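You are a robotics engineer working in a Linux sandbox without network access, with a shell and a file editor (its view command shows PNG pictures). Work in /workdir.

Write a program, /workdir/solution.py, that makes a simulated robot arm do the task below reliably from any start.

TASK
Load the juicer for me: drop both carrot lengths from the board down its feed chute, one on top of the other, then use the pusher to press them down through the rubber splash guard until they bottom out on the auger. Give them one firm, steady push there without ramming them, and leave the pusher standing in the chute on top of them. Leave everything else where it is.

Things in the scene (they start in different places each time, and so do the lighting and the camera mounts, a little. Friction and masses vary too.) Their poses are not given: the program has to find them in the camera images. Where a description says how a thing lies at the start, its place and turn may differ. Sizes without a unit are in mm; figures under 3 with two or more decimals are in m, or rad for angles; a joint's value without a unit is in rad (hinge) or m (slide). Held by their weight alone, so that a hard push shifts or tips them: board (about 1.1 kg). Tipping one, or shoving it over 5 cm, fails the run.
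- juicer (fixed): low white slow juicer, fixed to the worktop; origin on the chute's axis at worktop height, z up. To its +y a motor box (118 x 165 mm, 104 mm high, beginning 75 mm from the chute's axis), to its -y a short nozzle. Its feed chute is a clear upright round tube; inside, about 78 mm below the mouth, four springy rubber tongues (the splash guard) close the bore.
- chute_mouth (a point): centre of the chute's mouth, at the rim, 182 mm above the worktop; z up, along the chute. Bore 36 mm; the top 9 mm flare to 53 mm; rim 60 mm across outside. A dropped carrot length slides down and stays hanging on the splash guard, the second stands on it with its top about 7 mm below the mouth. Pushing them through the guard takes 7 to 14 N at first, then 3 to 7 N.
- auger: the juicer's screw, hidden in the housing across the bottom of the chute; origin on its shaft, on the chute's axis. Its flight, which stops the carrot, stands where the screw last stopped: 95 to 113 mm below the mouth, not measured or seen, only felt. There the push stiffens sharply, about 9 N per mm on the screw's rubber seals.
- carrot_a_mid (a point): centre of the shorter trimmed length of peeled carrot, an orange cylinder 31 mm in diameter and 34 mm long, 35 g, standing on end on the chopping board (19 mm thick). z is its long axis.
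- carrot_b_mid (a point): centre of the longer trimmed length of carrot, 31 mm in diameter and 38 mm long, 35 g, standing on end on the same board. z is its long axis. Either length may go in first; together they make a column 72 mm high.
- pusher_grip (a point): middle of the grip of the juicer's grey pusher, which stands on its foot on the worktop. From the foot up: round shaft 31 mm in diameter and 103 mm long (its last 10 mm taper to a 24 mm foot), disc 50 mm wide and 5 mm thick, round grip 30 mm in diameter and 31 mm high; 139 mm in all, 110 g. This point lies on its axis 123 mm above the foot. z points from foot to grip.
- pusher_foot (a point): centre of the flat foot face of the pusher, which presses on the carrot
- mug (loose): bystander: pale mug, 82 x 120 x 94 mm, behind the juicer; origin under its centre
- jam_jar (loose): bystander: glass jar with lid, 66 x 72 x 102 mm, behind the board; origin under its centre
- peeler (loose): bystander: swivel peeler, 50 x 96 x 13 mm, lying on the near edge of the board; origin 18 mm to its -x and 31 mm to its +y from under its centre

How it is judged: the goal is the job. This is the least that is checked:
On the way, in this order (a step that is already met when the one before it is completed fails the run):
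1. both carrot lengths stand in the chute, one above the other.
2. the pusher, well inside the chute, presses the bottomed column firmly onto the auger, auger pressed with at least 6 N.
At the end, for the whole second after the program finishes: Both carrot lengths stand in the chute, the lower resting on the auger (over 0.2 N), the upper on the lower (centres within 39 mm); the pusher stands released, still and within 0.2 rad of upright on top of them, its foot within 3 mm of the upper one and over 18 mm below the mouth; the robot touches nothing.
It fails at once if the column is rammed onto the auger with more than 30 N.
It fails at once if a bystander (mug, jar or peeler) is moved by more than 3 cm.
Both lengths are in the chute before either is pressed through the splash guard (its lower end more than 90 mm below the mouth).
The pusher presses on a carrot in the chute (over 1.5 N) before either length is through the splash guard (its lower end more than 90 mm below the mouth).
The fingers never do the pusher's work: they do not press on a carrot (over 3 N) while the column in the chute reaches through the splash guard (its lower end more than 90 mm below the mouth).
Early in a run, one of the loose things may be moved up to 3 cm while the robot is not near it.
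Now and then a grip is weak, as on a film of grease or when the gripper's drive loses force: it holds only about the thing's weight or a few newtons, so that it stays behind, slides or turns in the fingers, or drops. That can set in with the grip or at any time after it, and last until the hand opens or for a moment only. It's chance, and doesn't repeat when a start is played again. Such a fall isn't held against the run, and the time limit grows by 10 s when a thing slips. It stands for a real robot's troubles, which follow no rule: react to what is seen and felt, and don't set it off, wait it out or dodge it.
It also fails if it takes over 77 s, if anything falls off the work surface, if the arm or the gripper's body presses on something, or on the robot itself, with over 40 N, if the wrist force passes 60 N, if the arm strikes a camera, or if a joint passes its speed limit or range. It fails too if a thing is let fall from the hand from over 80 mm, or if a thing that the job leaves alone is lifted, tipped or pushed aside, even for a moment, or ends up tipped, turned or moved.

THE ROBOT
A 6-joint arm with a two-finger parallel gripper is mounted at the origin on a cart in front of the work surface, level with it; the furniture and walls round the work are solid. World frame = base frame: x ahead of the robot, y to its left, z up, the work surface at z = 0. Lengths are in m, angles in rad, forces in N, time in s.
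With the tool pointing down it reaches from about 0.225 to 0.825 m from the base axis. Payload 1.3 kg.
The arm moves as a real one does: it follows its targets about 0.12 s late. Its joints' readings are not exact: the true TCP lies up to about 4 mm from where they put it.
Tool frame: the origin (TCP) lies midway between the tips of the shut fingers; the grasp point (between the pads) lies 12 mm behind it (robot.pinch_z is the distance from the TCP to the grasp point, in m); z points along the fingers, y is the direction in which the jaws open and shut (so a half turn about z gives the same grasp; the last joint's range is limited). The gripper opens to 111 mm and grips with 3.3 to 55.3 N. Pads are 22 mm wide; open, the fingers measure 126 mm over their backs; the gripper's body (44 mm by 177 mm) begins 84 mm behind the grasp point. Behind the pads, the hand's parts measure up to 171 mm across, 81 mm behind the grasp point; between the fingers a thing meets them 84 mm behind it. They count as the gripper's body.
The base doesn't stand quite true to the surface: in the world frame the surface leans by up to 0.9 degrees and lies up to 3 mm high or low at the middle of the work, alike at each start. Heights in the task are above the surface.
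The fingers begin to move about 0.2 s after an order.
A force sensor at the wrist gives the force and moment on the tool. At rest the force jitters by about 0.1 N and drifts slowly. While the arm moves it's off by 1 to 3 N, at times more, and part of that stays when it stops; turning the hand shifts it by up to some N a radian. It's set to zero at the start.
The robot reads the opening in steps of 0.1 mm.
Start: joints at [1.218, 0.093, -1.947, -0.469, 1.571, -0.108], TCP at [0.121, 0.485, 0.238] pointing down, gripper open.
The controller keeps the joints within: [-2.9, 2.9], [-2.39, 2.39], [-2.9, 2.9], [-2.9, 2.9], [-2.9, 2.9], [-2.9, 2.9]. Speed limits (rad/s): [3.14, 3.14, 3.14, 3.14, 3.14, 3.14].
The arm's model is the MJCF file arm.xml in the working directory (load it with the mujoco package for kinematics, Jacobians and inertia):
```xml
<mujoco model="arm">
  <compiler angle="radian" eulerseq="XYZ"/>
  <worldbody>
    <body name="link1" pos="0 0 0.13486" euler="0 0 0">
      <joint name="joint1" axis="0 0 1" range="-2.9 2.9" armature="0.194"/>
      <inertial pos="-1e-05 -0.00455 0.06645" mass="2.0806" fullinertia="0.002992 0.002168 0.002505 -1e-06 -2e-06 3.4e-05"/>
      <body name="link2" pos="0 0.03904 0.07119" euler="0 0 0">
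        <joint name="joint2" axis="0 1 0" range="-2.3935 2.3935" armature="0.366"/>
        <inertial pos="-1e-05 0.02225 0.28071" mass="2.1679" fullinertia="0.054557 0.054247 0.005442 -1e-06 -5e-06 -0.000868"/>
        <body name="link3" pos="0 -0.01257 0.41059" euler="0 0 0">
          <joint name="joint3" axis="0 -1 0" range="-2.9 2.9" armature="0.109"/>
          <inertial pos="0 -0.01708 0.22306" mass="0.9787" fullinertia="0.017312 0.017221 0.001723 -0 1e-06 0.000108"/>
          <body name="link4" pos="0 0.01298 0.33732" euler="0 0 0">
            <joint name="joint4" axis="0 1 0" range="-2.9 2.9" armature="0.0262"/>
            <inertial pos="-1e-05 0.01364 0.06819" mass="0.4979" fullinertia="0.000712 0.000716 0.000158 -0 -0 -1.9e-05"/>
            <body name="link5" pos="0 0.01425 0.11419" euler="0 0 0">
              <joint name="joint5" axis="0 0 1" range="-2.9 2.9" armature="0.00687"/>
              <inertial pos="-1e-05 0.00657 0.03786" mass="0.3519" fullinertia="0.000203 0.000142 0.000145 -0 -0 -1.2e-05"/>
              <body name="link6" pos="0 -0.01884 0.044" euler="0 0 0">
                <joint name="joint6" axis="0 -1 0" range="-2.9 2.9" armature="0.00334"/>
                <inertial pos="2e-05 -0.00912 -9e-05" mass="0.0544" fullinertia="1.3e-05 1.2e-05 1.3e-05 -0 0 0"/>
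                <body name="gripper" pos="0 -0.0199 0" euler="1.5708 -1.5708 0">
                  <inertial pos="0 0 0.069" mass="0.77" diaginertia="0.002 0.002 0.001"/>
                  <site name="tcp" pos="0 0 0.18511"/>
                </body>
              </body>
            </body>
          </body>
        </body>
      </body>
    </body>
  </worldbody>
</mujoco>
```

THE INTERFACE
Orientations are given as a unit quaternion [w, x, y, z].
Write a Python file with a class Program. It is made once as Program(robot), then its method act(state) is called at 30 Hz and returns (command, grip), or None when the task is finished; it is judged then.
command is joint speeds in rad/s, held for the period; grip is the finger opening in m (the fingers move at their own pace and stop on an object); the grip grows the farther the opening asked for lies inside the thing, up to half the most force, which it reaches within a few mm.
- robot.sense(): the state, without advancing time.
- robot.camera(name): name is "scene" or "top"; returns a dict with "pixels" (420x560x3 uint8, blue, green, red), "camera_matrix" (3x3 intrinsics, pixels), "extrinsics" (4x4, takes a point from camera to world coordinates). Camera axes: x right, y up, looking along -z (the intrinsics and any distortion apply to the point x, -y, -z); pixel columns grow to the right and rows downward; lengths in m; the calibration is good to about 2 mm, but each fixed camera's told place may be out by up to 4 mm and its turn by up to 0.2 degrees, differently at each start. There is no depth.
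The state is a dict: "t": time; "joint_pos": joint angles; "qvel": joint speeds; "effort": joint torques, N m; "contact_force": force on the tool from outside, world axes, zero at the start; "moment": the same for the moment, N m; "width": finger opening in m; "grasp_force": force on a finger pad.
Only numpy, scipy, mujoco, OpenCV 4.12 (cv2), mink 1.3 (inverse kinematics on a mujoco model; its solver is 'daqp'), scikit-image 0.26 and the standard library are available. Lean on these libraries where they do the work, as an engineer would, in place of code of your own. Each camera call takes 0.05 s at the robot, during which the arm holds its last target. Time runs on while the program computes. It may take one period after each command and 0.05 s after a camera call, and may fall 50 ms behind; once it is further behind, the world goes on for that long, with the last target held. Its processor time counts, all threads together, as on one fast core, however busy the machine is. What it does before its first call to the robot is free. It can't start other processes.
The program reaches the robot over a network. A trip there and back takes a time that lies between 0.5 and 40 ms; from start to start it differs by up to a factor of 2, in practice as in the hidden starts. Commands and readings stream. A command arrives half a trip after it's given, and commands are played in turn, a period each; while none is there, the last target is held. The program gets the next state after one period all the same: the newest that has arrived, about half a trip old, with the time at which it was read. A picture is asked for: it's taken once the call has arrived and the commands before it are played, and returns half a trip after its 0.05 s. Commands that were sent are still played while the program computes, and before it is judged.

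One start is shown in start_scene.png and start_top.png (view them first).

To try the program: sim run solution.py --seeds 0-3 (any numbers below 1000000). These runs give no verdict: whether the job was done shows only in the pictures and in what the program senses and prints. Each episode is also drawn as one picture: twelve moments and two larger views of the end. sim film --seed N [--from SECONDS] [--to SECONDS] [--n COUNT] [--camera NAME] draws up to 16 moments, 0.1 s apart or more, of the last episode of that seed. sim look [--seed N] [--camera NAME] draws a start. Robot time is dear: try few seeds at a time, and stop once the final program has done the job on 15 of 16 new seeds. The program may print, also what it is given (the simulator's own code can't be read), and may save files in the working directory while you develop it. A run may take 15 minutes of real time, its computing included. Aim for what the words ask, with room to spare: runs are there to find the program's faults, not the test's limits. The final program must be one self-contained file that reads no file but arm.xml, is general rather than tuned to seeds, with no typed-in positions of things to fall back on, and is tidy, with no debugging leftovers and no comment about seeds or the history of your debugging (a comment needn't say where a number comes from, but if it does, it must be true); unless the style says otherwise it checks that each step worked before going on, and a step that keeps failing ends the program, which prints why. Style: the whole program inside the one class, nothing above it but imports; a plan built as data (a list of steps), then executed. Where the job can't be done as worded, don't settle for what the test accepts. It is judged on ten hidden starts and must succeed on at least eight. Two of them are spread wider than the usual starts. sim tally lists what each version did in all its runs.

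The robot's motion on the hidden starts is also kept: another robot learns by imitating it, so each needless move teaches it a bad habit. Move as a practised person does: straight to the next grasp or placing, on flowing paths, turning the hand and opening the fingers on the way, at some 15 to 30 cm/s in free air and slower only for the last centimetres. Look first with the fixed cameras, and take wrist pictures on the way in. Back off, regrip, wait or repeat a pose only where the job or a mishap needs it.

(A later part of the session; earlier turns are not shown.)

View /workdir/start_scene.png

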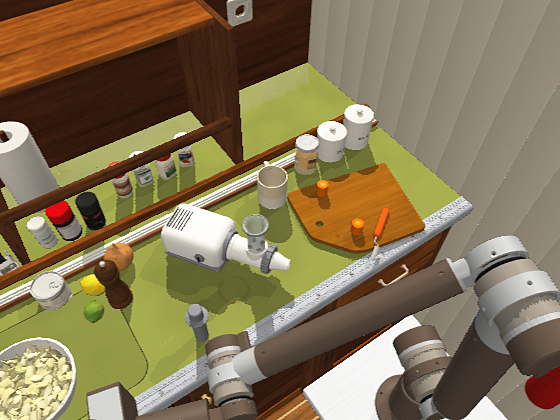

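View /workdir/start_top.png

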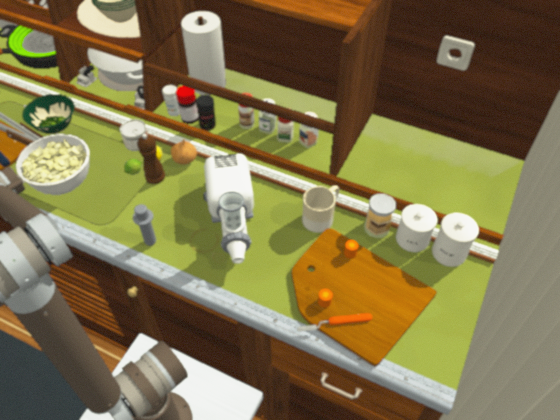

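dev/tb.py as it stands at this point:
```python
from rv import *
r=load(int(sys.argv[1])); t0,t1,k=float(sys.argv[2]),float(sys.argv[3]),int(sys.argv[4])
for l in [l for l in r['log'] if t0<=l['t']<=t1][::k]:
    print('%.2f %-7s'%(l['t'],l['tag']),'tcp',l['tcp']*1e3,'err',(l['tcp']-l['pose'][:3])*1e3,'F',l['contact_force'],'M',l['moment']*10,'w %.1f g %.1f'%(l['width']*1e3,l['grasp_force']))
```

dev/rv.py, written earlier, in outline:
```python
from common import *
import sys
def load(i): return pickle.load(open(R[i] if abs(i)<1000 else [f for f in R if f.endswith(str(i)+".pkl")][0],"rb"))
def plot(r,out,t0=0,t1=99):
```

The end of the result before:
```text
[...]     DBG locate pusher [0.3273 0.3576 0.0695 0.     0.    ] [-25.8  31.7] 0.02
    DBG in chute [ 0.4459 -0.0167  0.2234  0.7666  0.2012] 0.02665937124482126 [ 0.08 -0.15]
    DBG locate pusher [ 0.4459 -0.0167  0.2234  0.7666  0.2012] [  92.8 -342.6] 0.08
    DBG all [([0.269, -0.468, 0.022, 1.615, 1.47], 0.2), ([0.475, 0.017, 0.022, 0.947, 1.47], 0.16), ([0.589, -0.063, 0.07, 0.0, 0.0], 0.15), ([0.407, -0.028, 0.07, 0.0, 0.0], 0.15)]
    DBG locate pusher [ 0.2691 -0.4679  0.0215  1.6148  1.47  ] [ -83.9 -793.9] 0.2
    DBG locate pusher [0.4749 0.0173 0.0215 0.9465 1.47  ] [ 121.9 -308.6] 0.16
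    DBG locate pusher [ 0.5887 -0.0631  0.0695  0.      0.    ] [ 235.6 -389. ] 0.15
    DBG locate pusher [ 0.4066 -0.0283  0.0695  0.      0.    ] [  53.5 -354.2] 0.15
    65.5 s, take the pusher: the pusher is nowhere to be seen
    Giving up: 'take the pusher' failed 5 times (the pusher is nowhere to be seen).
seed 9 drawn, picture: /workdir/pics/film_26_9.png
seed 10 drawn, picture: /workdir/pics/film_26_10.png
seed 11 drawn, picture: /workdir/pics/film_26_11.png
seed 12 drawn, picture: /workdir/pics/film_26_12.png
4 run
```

```bash
cd /workdir; python dev/rv.py 842087307806 32 55;  python dev/tb.py 842087307806 35.2 36.3 2; python dev/tb.py 842298154938 38 39 2; python - <<'E'
import sys; sys.path.insert(0,'dev')
from rv import *
for k in (842087307806,842087772289):
  L=load(k)['log']
  for i,l in enumerate(L):
    v=(l['qc']-L[i-1]['qc'])*30
    if i and (abs(l['qvel']).max()>1.5 or abs(v).max()>1.5): print('%.2f'%l['t'],l['tag'],np.round(l['qc'],2).tolist(),v,l['qvel'],np.round(l['pose'],2).tolist())
E
sim film --seed 9 --from 36 --to 39 --n 4;  sim film --seed 10 --from 34 --to 45 --n 16; sim film --seed 12 --from 28.5 --to 32 --n 8
```

```text
35.21 take    tcp [514.6 221.6 175.1] err [-13.6 -27.7  29.9] F [-0.7 -1.   2.2] M [ 0.5 -2.   0.1] w 66.0 g 0.0
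35.27 take    tcp [520.9 234.  165.4] err [-10.6 -21.4  33.6] F [1.9 0.5 1.3] M [ 0.8 -2.6  0.1] w 66.0 g 0.0
35.34 take    tcp [525.1 245.8 153.4] err [ -8.3 -13.3  34.9] F [1.2 0.7 0.5] M [ 1.1 -3.   0.1] w 66.0 g 0.0
35.41 take    tcp [528.  254.2 140. ] err [-6.1 -6.5 34.8] F [ 0.7  1.5 -0.2] M [ 1.2 -3.4  0.2] w 66.0 g 0.0
35.48 take    tcp [529.3 261.  126.4] err [-5.   0.  33.5] F [ 0.9  1.2 -0.2] M [ 1.7 -3.3 -0.1] w 66.0 g 0.0
35.54 take    tcp [529.2 266.1 113. ] err [-5.1  5.1 30.4] F [-0.1  2.   0.3] M [ 1.7 -3.4 -0. ] w 66.0 g 0.0
35.61 take    tcp [528.4 269.1 100.4] err [-5.9  8.1 26.6] F [ 0.   1.1 -0.1] M [ 2.4 -3.3 -0.4] w 66.0 g 0.0
35.67 take    tcp [528.5 267.2  89.4] err [-5.8  6.2 23.4] F [-0.7  0.4 -0.6] M [ 1.4 -3.2  0.2] w 66.0 g 0.0
35.74 take    tcp [531.5 266.6  80.8] err [-2.8  5.6 22.2] F [-0.7  0.3 -0.2] M [ 1.6 -3.4  0.1] w 66.0 g 0.0
35.81 take    tcp [534.9 266.3  74.2] err [ 0.5  5.3 22.9] F [1.8 0.5 0.2] M [ 1.6 -3.2  0.1] w 66.0 g 0.0
35.88 take    tcp [535.6 263.   67.3] err [ 1.3  2.  23.3] F [-3.8 -4.4  4.8] M [1.6 5.4 4.8] w 66.0 g 0.0
35.94 brake   tcp [537.6 257.1  60.7] err [ 3.3 -3.9 23.4] F [-6.4 -8.4 10. ] M [ 1.1 12.1  9.8] w 66.0 g 0.0
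36.01 brake   tcp [540.9 253.   55. ] err [ 6.6 -8.  21.9] F [ -4.7 -13.9  12.5] M [-3.5  9.6 12.2] w 66.0 g 0.0
36.08 brake   tcp [545.  251.4  48. ] err [10.7 -9.6 16.8] F [ 7.8 -9.6  4.5] M [-5.2 -6.5  2.7] w 66.0 g 0.0
36.14 stand_bac tcp [543.3 249.6  40.8] err [  8.9 -11.4   9.3] F [  2.9 -11.8   4.3] M [-4.4 -3.   4.9] w 66.0 g 0.0
36.21 stand_bac tcp [542.9 249.9  36.4] err [  8.5 -11.1   3.3] F [ 4.3 -8.1  2.5] M [-1.9 -4.4  2.8] w 66.0 g 0.0
36.27 stand_bac tcp [543.1 249.9  35.6] err [  8.8 -11.1  -1.3] F [ 3.9 -8.5  2.1] M [-2.5 -4.5  3.2] w 66.0 g 0.0
38.01 take    tcp [461.8 459.7  91.3] err [-2.9  2.8 21.6] F [-3.3  0.7 -0.8] M [4.4 1.4 0.5] w 66.0 g 0.0
38.08 take    tcp [461.9 459.4  81. ] err [-2.8  2.5 18.8] F [-3.3  0.9 -1. ] M [4.5 1.3 0.5] w 66.0 g 0.0
38.14 take    tcp [461.6 458.4  72.5] err [-3.1  1.5 17.5] F [-3.1  0.1 -1.3] M [4.  1.6 0.2] w 66.0 g 0.0
38.21 take    tcp [462.7 459.2  65.6] err [-2.   2.3 17.9] F [-2.2  0.9 -0.8] M [4.3 1.4 0.4] w 66.0 g 0.0
38.27 take    tcp [464.6 461.   60.7] err [-0.1  4.  20.3] F [-2.7  0.8  0.6] M [4.2 1.2 0.7] w 66.0 g 0.0
38.34 take    tcp [465.2 461.4  54.4] err [ 0.5  4.5 20.8] F [-2.1  1.   1.3] M [4.  1.2 0.5] w 66.0 g 0.0
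38.41 take    tcp [464.4 460.5  46. ] err [-0.3  3.6 17.6] F [-2.2  1.3 -0.3] M [4.2 1.4 0.5] w 66.0 g 0.0
38.48 take    tcp [463.7 459.7  38. ] err [-0.9  2.7 12.8] F [-2.3  0.1  0. ] M [4.5 1.4 0.4] w 66.0 g 0.6
38.54 take    tcp [464.3 463.3  36. ] err [-0.4  6.4 12.1] F [-7.9  1.4  7.3] M [ 0.4  0.1 -4.7] w 66.0 g 4.5
38.61 brake   tcp [464.9 463.6  35.7] err [ 0.2  6.7 12. ] F [-11.9  -5.9  14.8] M [-10.2  -0.9 -10.3] w 65.9 g 6.5
38.67 brake   tcp [465.1 464.   35.4] err [ 0.4  7.1 11.9] F [-12.6  -6.5  15.9] M [-11.4  -0.3 -10.9] w 65.9 g 6.8
38.74 brake   tcp [465.1 464.4  35.1] err [ 0.4  7.5 11.6] F [-15.1  -7.7  17.8] M [-13.2  -0.1 -13.2] w 65.9 g 7.9
38.81 stand_bac tcp [465.4 464.4  35.1] err [ 0.7  7.4 11.5] F [-15.3  -7.5  18.9] M [-13.8   0.6 -12.3] w 65.9 g 8.3
38.88 stand_bac tcp [465.2 464.5  35. ] err [0.5 7.5 9.8] F [-16.7  -7.3  18.9] M [-13.8   1.8 -12.6] w 65.9 g 8.7
38.94 stand_bac tcp [465.4 464.4  35.1] err [0.7 7.4 6.1] F [-17.7  -8.3  20.8] M [-15.1   1.  -12.9] w 65.9 g 9.7
34.88 take [0.25, 0.29, -1.79, -0.32, 1.59, 0.1] [ 0.3  0.8  1.4  1.5  0.  -0.4] [ 0.2  0.4  0.8  1.   0.1 -0.3] [0.5, 0.19, 0.19, -2.99, -0.19]
34.91 take [0.26, 0.32, -1.74, -0.27, 1.59, 0.08] [ 0.3  0.8  1.5  1.6 -0.  -0.5] [ 0.2  0.5  0.9  1.1  0.1 -0.3] [0.5, 0.19, 0.18, -2.96, -0.22]
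34.94 take [0.27, 0.35, -1.69, -0.21, 1.59, 0.06] [ 0.4  0.9  1.5  1.7 -0.  -0.5] [ 0.2  0.5  1.1  1.2  0.  -0.3] [0.5, 0.2, 0.18, -2.93, -0.26]
34.98 take [0.29, 0.39, -1.63, -0.15, 1.59, 0.05] [ 0.4  1.   1.6  1.7 -0.1 -0.5] [ 0.3  0.6  1.2  1.3  0.  -0.4] [0.51, 0.21, 0.18, -2.91, -0.29]
35.01 take [0.3, 0.42, -1.58, -0.1, 1.58, 0.03] [ 0.4  1.1  1.6  1.7 -0.1 -0.5] [ 0.3  0.7  1.3  1.4  0.  -0.4] [0.51, 0.22, 0.18, -2.88, -0.33]
35.04 take [0.31, 0.46, -1.53, -0.05, 1.58, 0.01] [ 0.4  1.1  1.6  1.6 -0.2 -0.5] [ 0.3  0.8  1.4  1.5 -0.  -0.4] [0.51, 0.22, 0.17, -2.85, -0.37]
35.08 take [0.32, 0.49, -1.47, 0.0, 1.57, -0.0] [ 0.3  1.1  1.5  1.5 -0.2 -0.5] [ 0.3  0.9  1.5  1.6  0.  -0.5] [0.52, 0.23, 0.17, -2.82, -0.4]
35.11 take [0.33, 0.53, -1.43, 0.05, 1.56, -0.02] [ 0.3  1.1  1.5  1.4 -0.2 -0.5] [ 0.3  0.9  1.5  1.6 -0.1 -0.5] [0.52, 0.24, 0.16, -2.79, -0.44]
35.14 take [0.34, 0.57, -1.38, 0.09, 1.56, -0.03] [ 0.3  1.1  1.4  1.3 -0.2 -0.4] [ 0.4  1.   1.5  1.6 -0.1 -0.5] [0.52, 0.24, 0.16, -2.76, -0.47]
35.17 take [0.35, 0.6, -1.34, 0.13, 1.55, -0.04] [ 0.3  1.   1.2  1.1 -0.2 -0.4] [ 0.3  1.   1.5  1.5 -0.1 -0.5] [0.53, 0.25, 0.15, -2.74, -0.5]
35.21 take [0.36, 0.63, -1.3, 0.16, 1.54, -0.05] [ 0.3  0.9  1.1  1.  -0.2 -0.3] [ 0.3  1.1  1.5  1.5 -0.2 -0.5] [0.53, 0.25, 0.15, -2.72, -0.53]
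37.27 stand_bac [0.36, 0.62, -1.42, -0.05, 1.58, 0.02] [-0.1 -0.6 -1.2 -1.6  0.3  0.6] [-0.1 -0.4 -0.8 -1.   0.3  0.3] [0.53, 0.26, 0.12, -2.8, -0.42]
37.31 stand_bac [0.36, 0.6, -1.46, -0.1, 1.59, 0.04] [-0.1 -0.6 -1.2 -1.7  0.3  0.7] [-0.1 -0.5 -0.9 -1.2  0.3  0.4] [0.53, 0.26, 0.12, -2.83, -0.39]
37.34 stand_bac [0.35, 0.58, -1.5, -0.16, 1.6, 0.07] [-0.1 -0.6 -1.2 -1.8  0.2  0.8] [-0.1 -0.5 -1.  -1.3  0.3  0.5] [0.53, 0.26, 0.12, -2.86, -0.35]
37.38 stand_bac [0.35, 0.56, -1.54, -0.22, 1.6, 0.09] [-0.1 -0.5 -1.2 -1.8  0.2  0.8] [-0.1 -0.5 -1.  -1.4  0.3  0.5] [0.53, 0.26, 0.12, -2.89, -0.31]
37.41 stand_bac [0.35, 0.55, -1.58, -0.28, 1.61, 0.12] [-0.  -0.5 -1.2 -1.8  0.1  0.8] [-0.1 -0.5 -1.1 -1.5  0.3  0.6] [0.53, 0.26, 0.12, -2.92, -0.28]
37.44 stand_bac [0.35, 0.53, -1.62, -0.34, 1.61, 0.15] [-0.  -0.4 -1.1 -1.8  0.1  0.8] [-0.1 -0.5 -1.1 -1.6  0.2  0.7] [0.53, 0.26, 0.12, -2.95, -0.24]
37.48 stand_bac [0.35, 0.52, -1.65, -0.4, 1.61, 0.18] [-0.  -0.4 -1.1 -1.7  0.   0.8] [-0.1 -0.5 -1.2 -1.7  0.2  0.7] [0.53, 0.26, 0.12, -2.97, -0.21]
37.51 stand_bac [0.35, 0.51, -1.69, -0.45, 1.61, 0.21] [ 0.  -0.3 -1.  -1.6 -0.   0.8] [-0.1 -0.5 -1.2 -1.7  0.2  0.8] [0.53, 0.26, 0.12, -3.0, -0.18]
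37.54 stand_bac [0.35, 0.5, -1.72, -0.5, 1.6, 0.23] [ 0.  -0.3 -0.9 -1.5 -0.1  0.8] [-0.1 -0.5 -1.2 -1.7  0.1  0.8] [0.53, 0.26, 0.12, -3.02, -0.15]
37.58 stand_bac [0.35, 0.49, -1.74, -0.55, 1.6, 0.26] [ 0.  -0.2 -0.8 -1.4 -0.1  0.7] [-0.1 -0.4 -1.1 -1.7 -0.1  0.8] [0.53, 0.26, 0.12, -3.05, -0.12]
37.61 stand_bac [0.35, 0.49, -1.76, -0.59, 1.6, 0.28] [ 0.  -0.2 -0.7 -1.2 -0.1  0.7] [-0.  -0.4 -1.1 -1.7 -0.2  0.8] [0.53, 0.26, 0.12, -3.07, -0.09]
37.64 stand_bac [0.36, 0.48, -1.78, -0.62, 1.59, 0.3] [ 0.1 -0.1 -0.6 -1.1 -0.1  0.6] [ 0.  -0.4 -1.  -1.6  0.3  0.8] [0.53, 0.26, 0.12, -3.08, -0.07]
39.01 take [0.35, 0.51, -1.68, -0.44, 1.6, 0.16] [-0.   0.3  0.9  1.5  0.  -0.9] [-0.   0.1  0.5  0.9  0.1 -0.6] [0.53, 0.26, 0.12, -2.95, -0.18]
39.04 take [0.35, 0.52, -1.65, -0.39, 1.6, 0.13] [ 0.   0.3  1.   1.6 -0.1 -1. ] [-0.   0.1  0.6  1.   0.1 -0.7] [0.53, 0.26, 0.12, -2.92, -0.21]
39.08 take [0.35, 0.54, -1.61, -0.33, 1.6, 0.09] [ 0.   0.4  1.   1.7 -0.1 -1. ] [-0.   0.2  0.6  1.2  0.1 -0.8] [0.53, 0.26, 0.12, -2.88, -0.25]
39.11 take [0.36, 0.55, -1.58, -0.28, 1.59, 0.06] [ 0.1  0.4  1.1  1.6 -0.2 -1. ] [-0.   0.2  0.7  1.3  0.  -0.8] [0.53, 0.26, 0.12, -2.85, -0.28]
39.14 take [0.36, 0.56, -1.54, -0.22, 1.58, 0.03] [ 0.1  0.5  1.   1.5 -0.2 -0.9] [-0.   0.3  0.8  1.4  0.  -0.9] [0.53, 0.26, 0.12, -2.82, -0.31]
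39.21 take [0.37, 0.6, -1.48, -0.14, 1.56, -0.02] [ 0.1  0.5  0.9  1.2 -0.3 -0.7] [-0.   0.4  1.   1.5 -0.1 -0.9] [0.53, 0.26, 0.12, -2.76, -0.37]
39.24 take [0.37, 0.61, -1.45, -0.1, 1.55, -0.04] [ 0.1  0.5  0.8  1.1 -0.3 -0.6] [ 0.   0.4  1.   1.5 -0.2 -0.9] [0.53, 0.26, 0.11, -2.73, -0.39]
43.74 bring_ove [0.09, -0.13, -2.05, -0.55, 1.05, 1.17] [ 0.4  0.2  0.1  0.4 -1.   1.5] [ 0.4  0.1 -0.  -0.1 -0.9  1.4] [0.46, -0.02, 0.34, -4.28, 0.55]
43.77 bring_ove [0.1, -0.12, -2.04, -0.53, 1.02, 1.23] [ 0.4  0.2  0.2  0.6 -0.9  1.6] [ 0.4  0.1 -0.   0.  -0.9  1.4] [0.46, -0.02, 0.34, -4.32, 0.58]
43.81 bring_ove [0.11, -0.12, -2.03, -0.51, 0.99, 1.28] [ 0.4  0.2  0.3  0.7 -0.9  1.6] [ 0.4  0.1  0.   0.  -0.9  1.4] [0.46, -0.02, 0.34, -4.36, 0.6]
43.84 bring_ove [0.12, -0.11, -2.02, -0.48, 0.96, 1.33] [ 0.4  0.3  0.3  0.8 -0.9  1.6] [ 0.4  0.1  0.   0.2 -1.   1.5] [0.46, -0.02, 0.34, -4.39, 0.62]
43.88 bring_ove [0.14, -0.1, -2.01, -0.45, 0.93, 1.39] [ 0.3  0.3  0.4  0.9 -0.9  1.7] [ 0.4  0.2  0.   0.4 -1.   1.5] [0.46, -0.02, 0.34, -4.43, 0.65]
43.91 bring_ove [0.15, -0.09, -1.99, -0.41, 0.91, 1.44] [ 0.3  0.3  0.4  1.1 -0.8  1.7] [ 0.4  0.2  0.1  0.5 -0.9  1.5] [0.46, -0.02, 0.34, -4.47, 0.67]
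43.94 bring_ove [0.16, -0.08, -1.98, -0.37, 0.88, 1.5] [ 0.3  0.3  0.5  1.2 -0.8  1.7] [ 0.4  0.2  0.2  0.6 -0.9  1.6] [0.46, -0.02, 0.34, -4.5, 0.69]
43.98 bring_ove [0.17, -0.07, -1.96, -0.33, 0.86, 1.56] [ 0.3  0.3  0.6  1.3 -0.7  1.8] [ 0.4  0.2  0.3  0.7 -0.9  1.6] [0.46, -0.02, 0.34, -4.54, 0.71]
44.01 bring_ove [0.17, -0.05, -1.94, -0.28, 0.83, 1.62] [ 0.3  0.4  0.6  1.5 -0.7  1.8] [ 0.4  0.3  0.4  0.9 -0.9  1.6] [0.46, -0.02, 0.34, -4.58, 0.74]
44.04 bring_ove [0.18, -0.04, -1.91, -0.23, 0.81, 1.68] [ 0.2  0.4  0.7  1.6 -0.6  1.9] [ 0.3  0.3  0.4  1.  -0.8  1.7] [0.46, -0.02, 0.34, -4.61, 0.76]
44.08 bring_ove [0.19, -0.03, -1.89, -0.17, 0.79, 1.75] [ 0.2  0.4  0.8  1.7 -0.6  1.9] [ 0.3  0.3  0.5  1.1 -0.8  1.8] [0.46, -0.02, 0.34, -4.65, 0.78]
44.11 bring_ove [0.19, -0.01, -1.86, -0.11, 0.78, 1.81] [ 0.2  0.5  0.8  1.8 -0.5  1.9] [ 0.3  0.3  0.5  1.3 -0.7  1.7] [0.46, -0.02, 0.34, -4.69, 0.81]
44.14 bring_ove [0.2, 0.01, -1.83, -0.05, 0.76, 1.87] [ 0.1  0.5  0.9  1.8 -0.4  1.8] [ 0.3  0.4  0.6  1.4 -0.7  1.8] [0.46, -0.02, 0.34, -4.72, 0.83]
44.17 bring_ove [0.2, 0.02, -1.8, 0.01, 0.75, 1.93] [ 0.1  0.5  0.9  1.8 -0.3  1.8] [ 0.2  0.4  0.7  1.5 -0.6  1.8] [0.46, -0.02, 0.34, -4.75, 0.85]
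44.21 bring_ove [0.2, 0.04, -1.77, 0.07, 0.74, 1.99] [ 0.1  0.5  0.9  1.7 -0.2  1.7] [ 0.2  0.4  0.7  1.6 -0.6  1.8] [0.46, -0.02, 0.34, -4.78, 0.87]
44.24 bring_ove [0.21, 0.06, -1.75, 0.12, 0.74, 2.04] [ 0.1  0.5  0.8  1.6 -0.2  1.5] [ 0.2  0.5  0.8  1.7 -0.5  1.8] [0.46, -0.02, 0.34, -4.81, 0.89]
44.27 bring_ove [0.21, 0.07, -1.72, 0.17, 0.73, 2.08] [ 0.   0.5  0.8  1.5 -0.1  1.4] [ 0.2  0.5  0.8  1.7 -0.4  1.8] [0.46, -0.02, 0.34, -4.84, 0.9]
44.31 bring_ove [0.21, 0.09, -1.7, 0.21, 0.73, 2.12] [ 0.   0.4  0.7  1.3 -0.1  1.2] [ 0.2  0.5  0.8  1.7 -0.4  1.7] [0.46, -0.02, 0.34, -4.86, 0.92]
44.34 bring_ove [0.21, 0.1, -1.68, 0.25, 0.73, 2.16] [ 0.   0.4  0.6  1.1 -0.   1. ] [ 0.1  0.5  0.8  1.6 -0.3  1.6] [0.46, -0.02, 0.34, -4.88, 0.93]
44.38 bring_ove [0.21, 0.11, -1.66, 0.28, 0.73, 2.19] [ 0.   0.4  0.5  0.9 -0.   0.9] [ 0.1  0.5  0.8  1.6 -0.2  1.5] [0.46, -0.02, 0.34, -4.9, 0.94]
52.33 stand_bac [0.17, 0.0, -1.85, -0.14, 0.87, 1.79] [-0.1 -0.4 -0.7 -1.4  0.3 -1.5] [-0.  -0.3 -0.5 -0.9  0.1 -1. ] [0.47, -0.01, 0.33, -4.71, 0.71]
52.37 stand_bac [0.17, -0.01, -1.87, -0.19, 0.89, 1.74] [-0.1 -0.4 -0.7 -1.4  0.3 -1.6] [-0.  -0.3 -0.6 -1.1  0.1 -1.1] [0.47, -0.01, 0.33, -4.68, 0.69]
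52.40 stand_bac [0.16, -0.02, -1.9, -0.23, 0.9, 1.69] [-0.1 -0.4 -0.7 -1.4  0.4 -1.6] [-0.  -0.4 -0.6 -1.2  0.2 -1.2] [0.47, -0.01, 0.33, -4.64, 0.68]
52.43 stand_bac [0.16, -0.03, -1.92, -0.28, 0.91, 1.63] [-0.2 -0.4 -0.6 -1.3  0.4 -1.6] [-0.1 -0.4 -0.7 -1.2  0.2 -1.3] [0.47, -0.01, 0.33, -4.6, 0.66]
52.47 stand_bac [0.15, -0.04, -1.94, -0.32, 0.93, 1.58] [-0.2 -0.3 -0.6 -1.3  0.5 -1.6] [-0.1 -0.4 -0.7 -1.3  0.2 -1.4] [0.47, -0.01, 0.33, -4.57, 0.64]
52.50 stand_bac [0.14, -0.05, -1.96, -0.36, 0.94, 1.52] [-0.2 -0.3 -0.6 -1.2  0.5 -1.6] [-0.1 -0.4 -0.7 -1.3  0.3 -1.5] [0.47, -0.01, 0.33, -4.53, 0.63]
52.53 stand_bac [0.14, -0.06, -1.97, -0.4, 0.96, 1.47] [-0.2 -0.3 -0.5 -1.1  0.6 -1.6] [-0.1 -0.4 -0.7 -1.3  0.3 -1.6] [0.47, -0.01, 0.33, -4.49, 0.61]
52.57 stand_bac [0.13, -0.07, -1.99, -0.43, 0.98, 1.42] [-0.2 -0.3 -0.5 -1.   0.6 -1.6] [-0.1 -0.4 -0.6 -1.3  0.4 -1.6] [0.47, -0.01, 0.33, -4.46, 0.59]
52.60 stand_bac [0.12, -0.08, -2.0, -0.46, 1.0, 1.37] [-0.3 -0.3 -0.4 -0.9  0.6 -1.5] [-0.2 -0.3 -0.6 -1.2  0.4 -1.6] [0.47, -0.01, 0.33, -4.42, 0.58]
52.63 stand_bac [0.11, -0.09, -2.02, -0.49, 1.02, 1.32] [-0.3 -0.2 -0.4 -0.9  0.7 -1.5] [-0.2 -0.3 -0.6 -1.2  0.5 -1.6] [0.47, -0.01, 0.33, -4.38, 0.56]
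52.67 stand_bac [0.1, -0.1, -2.03, -0.52, 1.05, 1.27] [-0.3 -0.2 -0.3 -0.8  0.7 -1.5] [-0.2 -0.3 -0.5 -1.1  0.5 -1.6] [0.47, -0.01, 0.33, -4.35, 0.54]
52.70 stand_bac [0.09, -0.1, -2.04, -0.54, 1.07, 1.22] [-0.3 -0.2 -0.3 -0.7  0.7 -1.5] [-0.2 -0.3 -0.5 -1.   0.6 -1.6] [0.47, -0.01, 0.33, -4.31, 0.53]
52.73 stand_bac [0.08, -0.11, -2.04, -0.56, 1.09, 1.17] [-0.3 -0.2 -0.2 -0.6  0.7 -1.5] [-0.2 -0.3 -0.4 -1.   0.6 -1.6] [0.47, -0.01, 0.33, -4.27, 0.51]
52.77 stand_bac [0.07, -0.12, -2.05, -0.57, 1.12, 1.12] [-0.3 -0.2 -0.2 -0.5  0.7 -1.4] [-0.3 -0.2 -0.4 -0.9  0.6 -1.6] [0.47, -0.01, 0.33, -4.24, 0.49]
52.80 stand_bac [0.06, -0.12, -2.06, -0.59, 1.14, 1.07] [-0.3 -0.2 -0.2 -0.4  0.7 -1.4] [-0.3 -0.2 -0.4 -0.8  0.7 -1.6] [0.47, -0.01, 0.33, -4.2, 0.48]
52.83 stand_bac [0.05, -0.13, -2.06, -0.6, 1.17, 1.02] [-0.3 -0.2 -0.1 -0.3  0.8 -1.4] [-0.3 -0.2 -0.3 -0.7  0.7 -1.6] [0.47, -0.01, 0.33, -4.16, 0.46]
52.87 stand_bac [0.04, -0.13, -2.06, -0.61, 1.19, 0.98] [-0.3 -0.1 -0.1 -0.2  0.8 -1.4] [-0.3 -0.2 -0.3 -0.6  0.7 -1.5] [0.47, -0.01, 0.33, -4.13, 0.44]
42.52 bring_ove [0.21, -0.12, -1.89, -0.1, 1.0, 1.76] [ 0.4  0.4  0.4  1.  -1.   1.5] [ 0.5  0.1  0.   0.3 -1.1  1.5] [0.43, 0.02, 0.34, -4.67, 0.58]
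42.55 bring_ove [0.22, -0.1, -1.88, -0.06, 0.97, 1.81] [ 0.4  0.4  0.4  1.1 -0.9  1.6] [ 0.5  0.2  0.   0.6 -1.   1.3] [0.43, 0.02, 0.34, -4.69, 0.61]
42.58 bring_ove [0.23, -0.09, -1.86, -0.02, 0.94, 1.87] [ 0.4  0.5  0.5  1.2 -0.9  1.6] [ 0.5  0.3  0.1  0.7 -1.   1.4] [0.43, 0.02, 0.34, -4.72, 0.65]
42.62 bring_ove [0.24, -0.07, -1.84, 0.02, 0.91, 1.92] [ 0.4  0.5  0.6  1.3 -0.8  1.6] [ 0.5  0.3  0.2  0.8 -1.   1.4] [0.43, 0.02, 0.34, -4.74, 0.69]
42.65 bring_ove [0.25, -0.05, -1.82, 0.07, 0.89, 1.97] [ 0.3  0.5  0.6  1.4 -0.7  1.6] [ 0.5  0.4  0.4  0.9 -1.   1.5] [0.43, 0.02, 0.34, -4.77, 0.72]
42.68 bring_ove [0.26, -0.04, -1.8, 0.12, 0.87, 2.03] [ 0.3  0.5  0.7  1.5 -0.7  1.6] [ 0.4  0.4  0.4  1.  -0.9  1.6] [0.43, 0.02, 0.34, -4.79, 0.76]
42.72 bring_ove [0.27, -0.02, -1.77, 0.17, 0.85, 2.08] [ 0.2  0.6  0.7  1.5 -0.6  1.5] [ 0.4  0.4  0.5  1.1 -0.9  1.7] [0.43, 0.02, 0.34, -4.82, 0.79]
42.75 bring_ove [0.28, 0.0, -1.75, 0.21, 0.83, 2.13] [ 0.2  0.6  0.7  1.4 -0.5  1.4] [ 0.4  0.5  0.5  1.2 -0.8  1.5] [0.43, 0.02, 0.34, -4.84, 0.82]
42.78 bring_ove [0.28, 0.02, -1.73, 0.26, 0.82, 2.17] [ 0.2  0.5  0.7  1.4 -0.4  1.3] [ 0.4  0.5  0.6  1.3 -0.7  1.6] [0.43, 0.02, 0.34, -4.86, 0.85]
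42.82 bring_ove [0.29, 0.04, -1.71, 0.3, 0.81, 2.21] [ 0.1  0.5  0.6  1.3 -0.3  1.2] [ 0.3  0.5  0.6  1.4 -0.7  1.6] [0.43, 0.02, 0.34, -4.87, 0.87]
50.58 stand_bac [0.3, 0.01, -1.82, 0.1, 0.77, 2.06] [-0.  -0.6 -0.9 -1.6  0.1 -1.6] [ 0.  -0.4 -0.6 -0.9 -0.  -0.9] [0.43, 0.02, 0.33, -4.75, 0.86]
50.62 stand_bac [0.3, -0.01, -1.86, 0.04, 0.77, 2.01] [-0.  -0.6 -0.9 -1.7  0.1 -1.7] [ 0.  -0.4 -0.7 -1.1 -0.  -1. ] [0.43, 0.02, 0.33, -4.71, 0.85]
50.65 stand_bac [0.3, -0.02, -1.89, -0.01, 0.78, 1.95] [-0.1 -0.6 -0.9 -1.8  0.2 -1.8] [-0.  -0.5 -0.7 -1.3 -0.  -1.2] [0.43, 0.02, 0.33, -4.68, 0.83]
50.68 stand_bac [0.3, -0.04, -1.92, -0.07, 0.79, 1.89] [-0.1 -0.5 -0.9 -1.8  0.3 -1.8] [-0.  -0.5 -0.8 -1.4 -0.  -1.3] [0.43, 0.02, 0.33, -4.64, 0.81]
50.72 stand_bac [0.29, -0.06, -1.94, -0.13, 0.8, 1.83] [-0.1 -0.5 -0.9 -1.8  0.3 -1.8] [ 0.  -0.5 -0.8 -1.5  0.  -1.4] [0.43, 0.02, 0.33, -4.6, 0.79]
50.75 stand_bac [0.29, -0.07, -1.97, -0.19, 0.81, 1.77] [-0.1 -0.5 -0.8 -1.7  0.4 -1.8] [-0.  -0.5 -0.9 -1.6  0.1 -1.5] [0.43, 0.02, 0.33, -4.57, 0.77]
50.78 stand_bac [0.28, -0.09, -2.0, -0.24, 0.83, 1.71] [-0.2 -0.4 -0.8 -1.6  0.4 -1.8] [-0.  -0.5 -0.9 -1.7  0.2 -1.6] [0.43, 0.02, 0.33, -4.53, 0.75]
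50.82 stand_bac [0.27, -0.1, -2.02, -0.3, 0.84, 1.65] [-0.2 -0.4 -0.7 -1.5  0.5 -1.8] [-0.  -0.5 -0.9 -1.7  0.2 -1.7] [0.43, 0.02, 0.33, -4.49, 0.73]
50.85 stand_bac [0.27, -0.12, -2.04, -0.34, 0.86, 1.59] [-0.2 -0.4 -0.6 -1.5  0.6 -1.8] [-0.1 -0.5 -0.8 -1.7  0.3 -1.8] [0.43, 0.02, 0.33, -4.46, 0.71]
50.88 stand_bac [0.26, -0.13, -2.06, -0.39, 0.88, 1.53] [-0.2 -0.3 -0.6 -1.4  0.6 -1.7] [-0.1 -0.5 -0.8 -1.7  0.3 -1.8] [0.43, 0.02, 0.33, -4.42, 0.69]
50.92 stand_bac [0.25, -0.14, -2.08, -0.43, 0.9, 1.47] [-0.3 -0.3 -0.5 -1.3  0.7 -1.7] [-0.1 -0.5 -0.8 -1.6  0.4 -1.8] [0.43, 0.02, 0.33, -4.38, 0.67]
50.95 stand_bac [0.24, -0.15, -2.09, -0.47, 0.93, 1.41] [-0.3 -0.3 -0.5 -1.1  0.7 -1.7] [-0.1 -0.4 -0.7 -1.5  0.5 -1.8] [0.43, 0.02, 0.33, -4.35, 0.65]
50.98 stand_bac [0.23, -0.16, -2.11, -0.5, 0.95, 1.36] [-0.3 -0.3 -0.4 -1.   0.7 -1.7] [-0.2 -0.4 -0.7 -1.5  0.5 -1.8] [0.43, 0.02, 0.33, -4.31, 0.63]
51.02 stand_bac [0.22, -0.17, -2.12, -0.54, 0.98, 1.3] [-0.3 -0.3 -0.4 -0.9  0.8 -1.6] [-0.3 -0.4 -0.6 -1.4  0.5 -1.8] [0.43, 0.02, 0.33, -4.27, 0.61]
51.05 stand_bac [0.21, -0.17, -2.13, -0.56, 1.0, 1.25] [-0.4 -0.2 -0.3 -0.8  0.8 -1.6] [-0.3 -0.3 -0.6 -1.3  0.6 -1.8] [0.43, 0.02, 0.33, -4.24, 0.59]
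51.08 stand_bac [0.2, -0.18, -2.14, -0.59, 1.03, 1.2] [-0.4 -0.2 -0.3 -0.7  0.8 -1.6] [-0.3 -0.3 -0.5 -1.2  0.7 -1.7] [0.43, 0.02, 0.33, -4.2, 0.57]
51.12 stand_bac [0.18, -0.19, -2.15, -0.6, 1.06, 1.15] [-0.4 -0.2 -0.2 -0.6  0.9 -1.5] [-0.3 -0.3 -0.4 -1.1  0.7 -1.7] [0.43, 0.02, 0.33, -4.16, 0.55]
51.15 stand_bac [0.17, -0.2, -2.15, -0.62, 1.09, 1.1] [-0.4 -0.2 -0.2 -0.5  0.9 -1.5] [-0.3 -0.3 -0.4 -1.   0.7 -1.6] [0.43, 0.02, 0.33, -4.13, 0.53]
51.18 stand_bac [0.16, -0.2, -2.16, -0.63, 1.12, 1.05] [-0.4 -0.2 -0.1 -0.4  0.9 -1.5] [-0.3 -0.3 -0.3 -0.9  0.8 -1.6] [0.43, 0.02, 0.33, -4.09, 0.51]
51.22 stand_bac [0.14, -0.21, -2.16, -0.64, 1.15, 1.0] [-0.4 -0.2 -0.1 -0.3  0.9 -1.5] [-0.4 -0.2 -0.3 -0.7  0.8 -1.6] [0.43, 0.02, 0.33, -4.05, 0.49]
51.25 stand_bac [0.13, -0.21, -2.16, -0.65, 1.18, 0.95] [-0.4 -0.2 -0.  -0.2  0.9 -1.5] [-0.4 -0.2 -0.2 -0.6  0.8 -1.6] [0.43, 0.02, 0.33, -4.02, 0.47]
51.28 stand_bac [0.11, -0.22, -2.16, -0.65, 1.21, 0.9] [-0.4 -0.1 -0.  -0.1  0.9 -1.4] [-0.4 -0.2 -0.2 -0.5  0.8 -1.5] [0.43, 0.02, 0.33, -3.98, 0.45]
51.32 stand_bac [0.1, -0.22, -2.16, -0.65, 1.24, 0.85] [-0.4 -0.1  0.   0.   0.9 -1.4] [-0.4 -0.2 -0.2 -0.4  0.9 -1.5] [0.43, 0.02, 0.33, -3.94, 0.43]
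picture: /workdir/pics/part_1_9.png
picture: /workdir/pics/part_2_10.png
picture: /workdir/pics/part_3_12.png
```

View /workdir/pics/part_1_9.png

View /workdir/pics/part_2_10.png

View /workdir/pics/part_3_12.png

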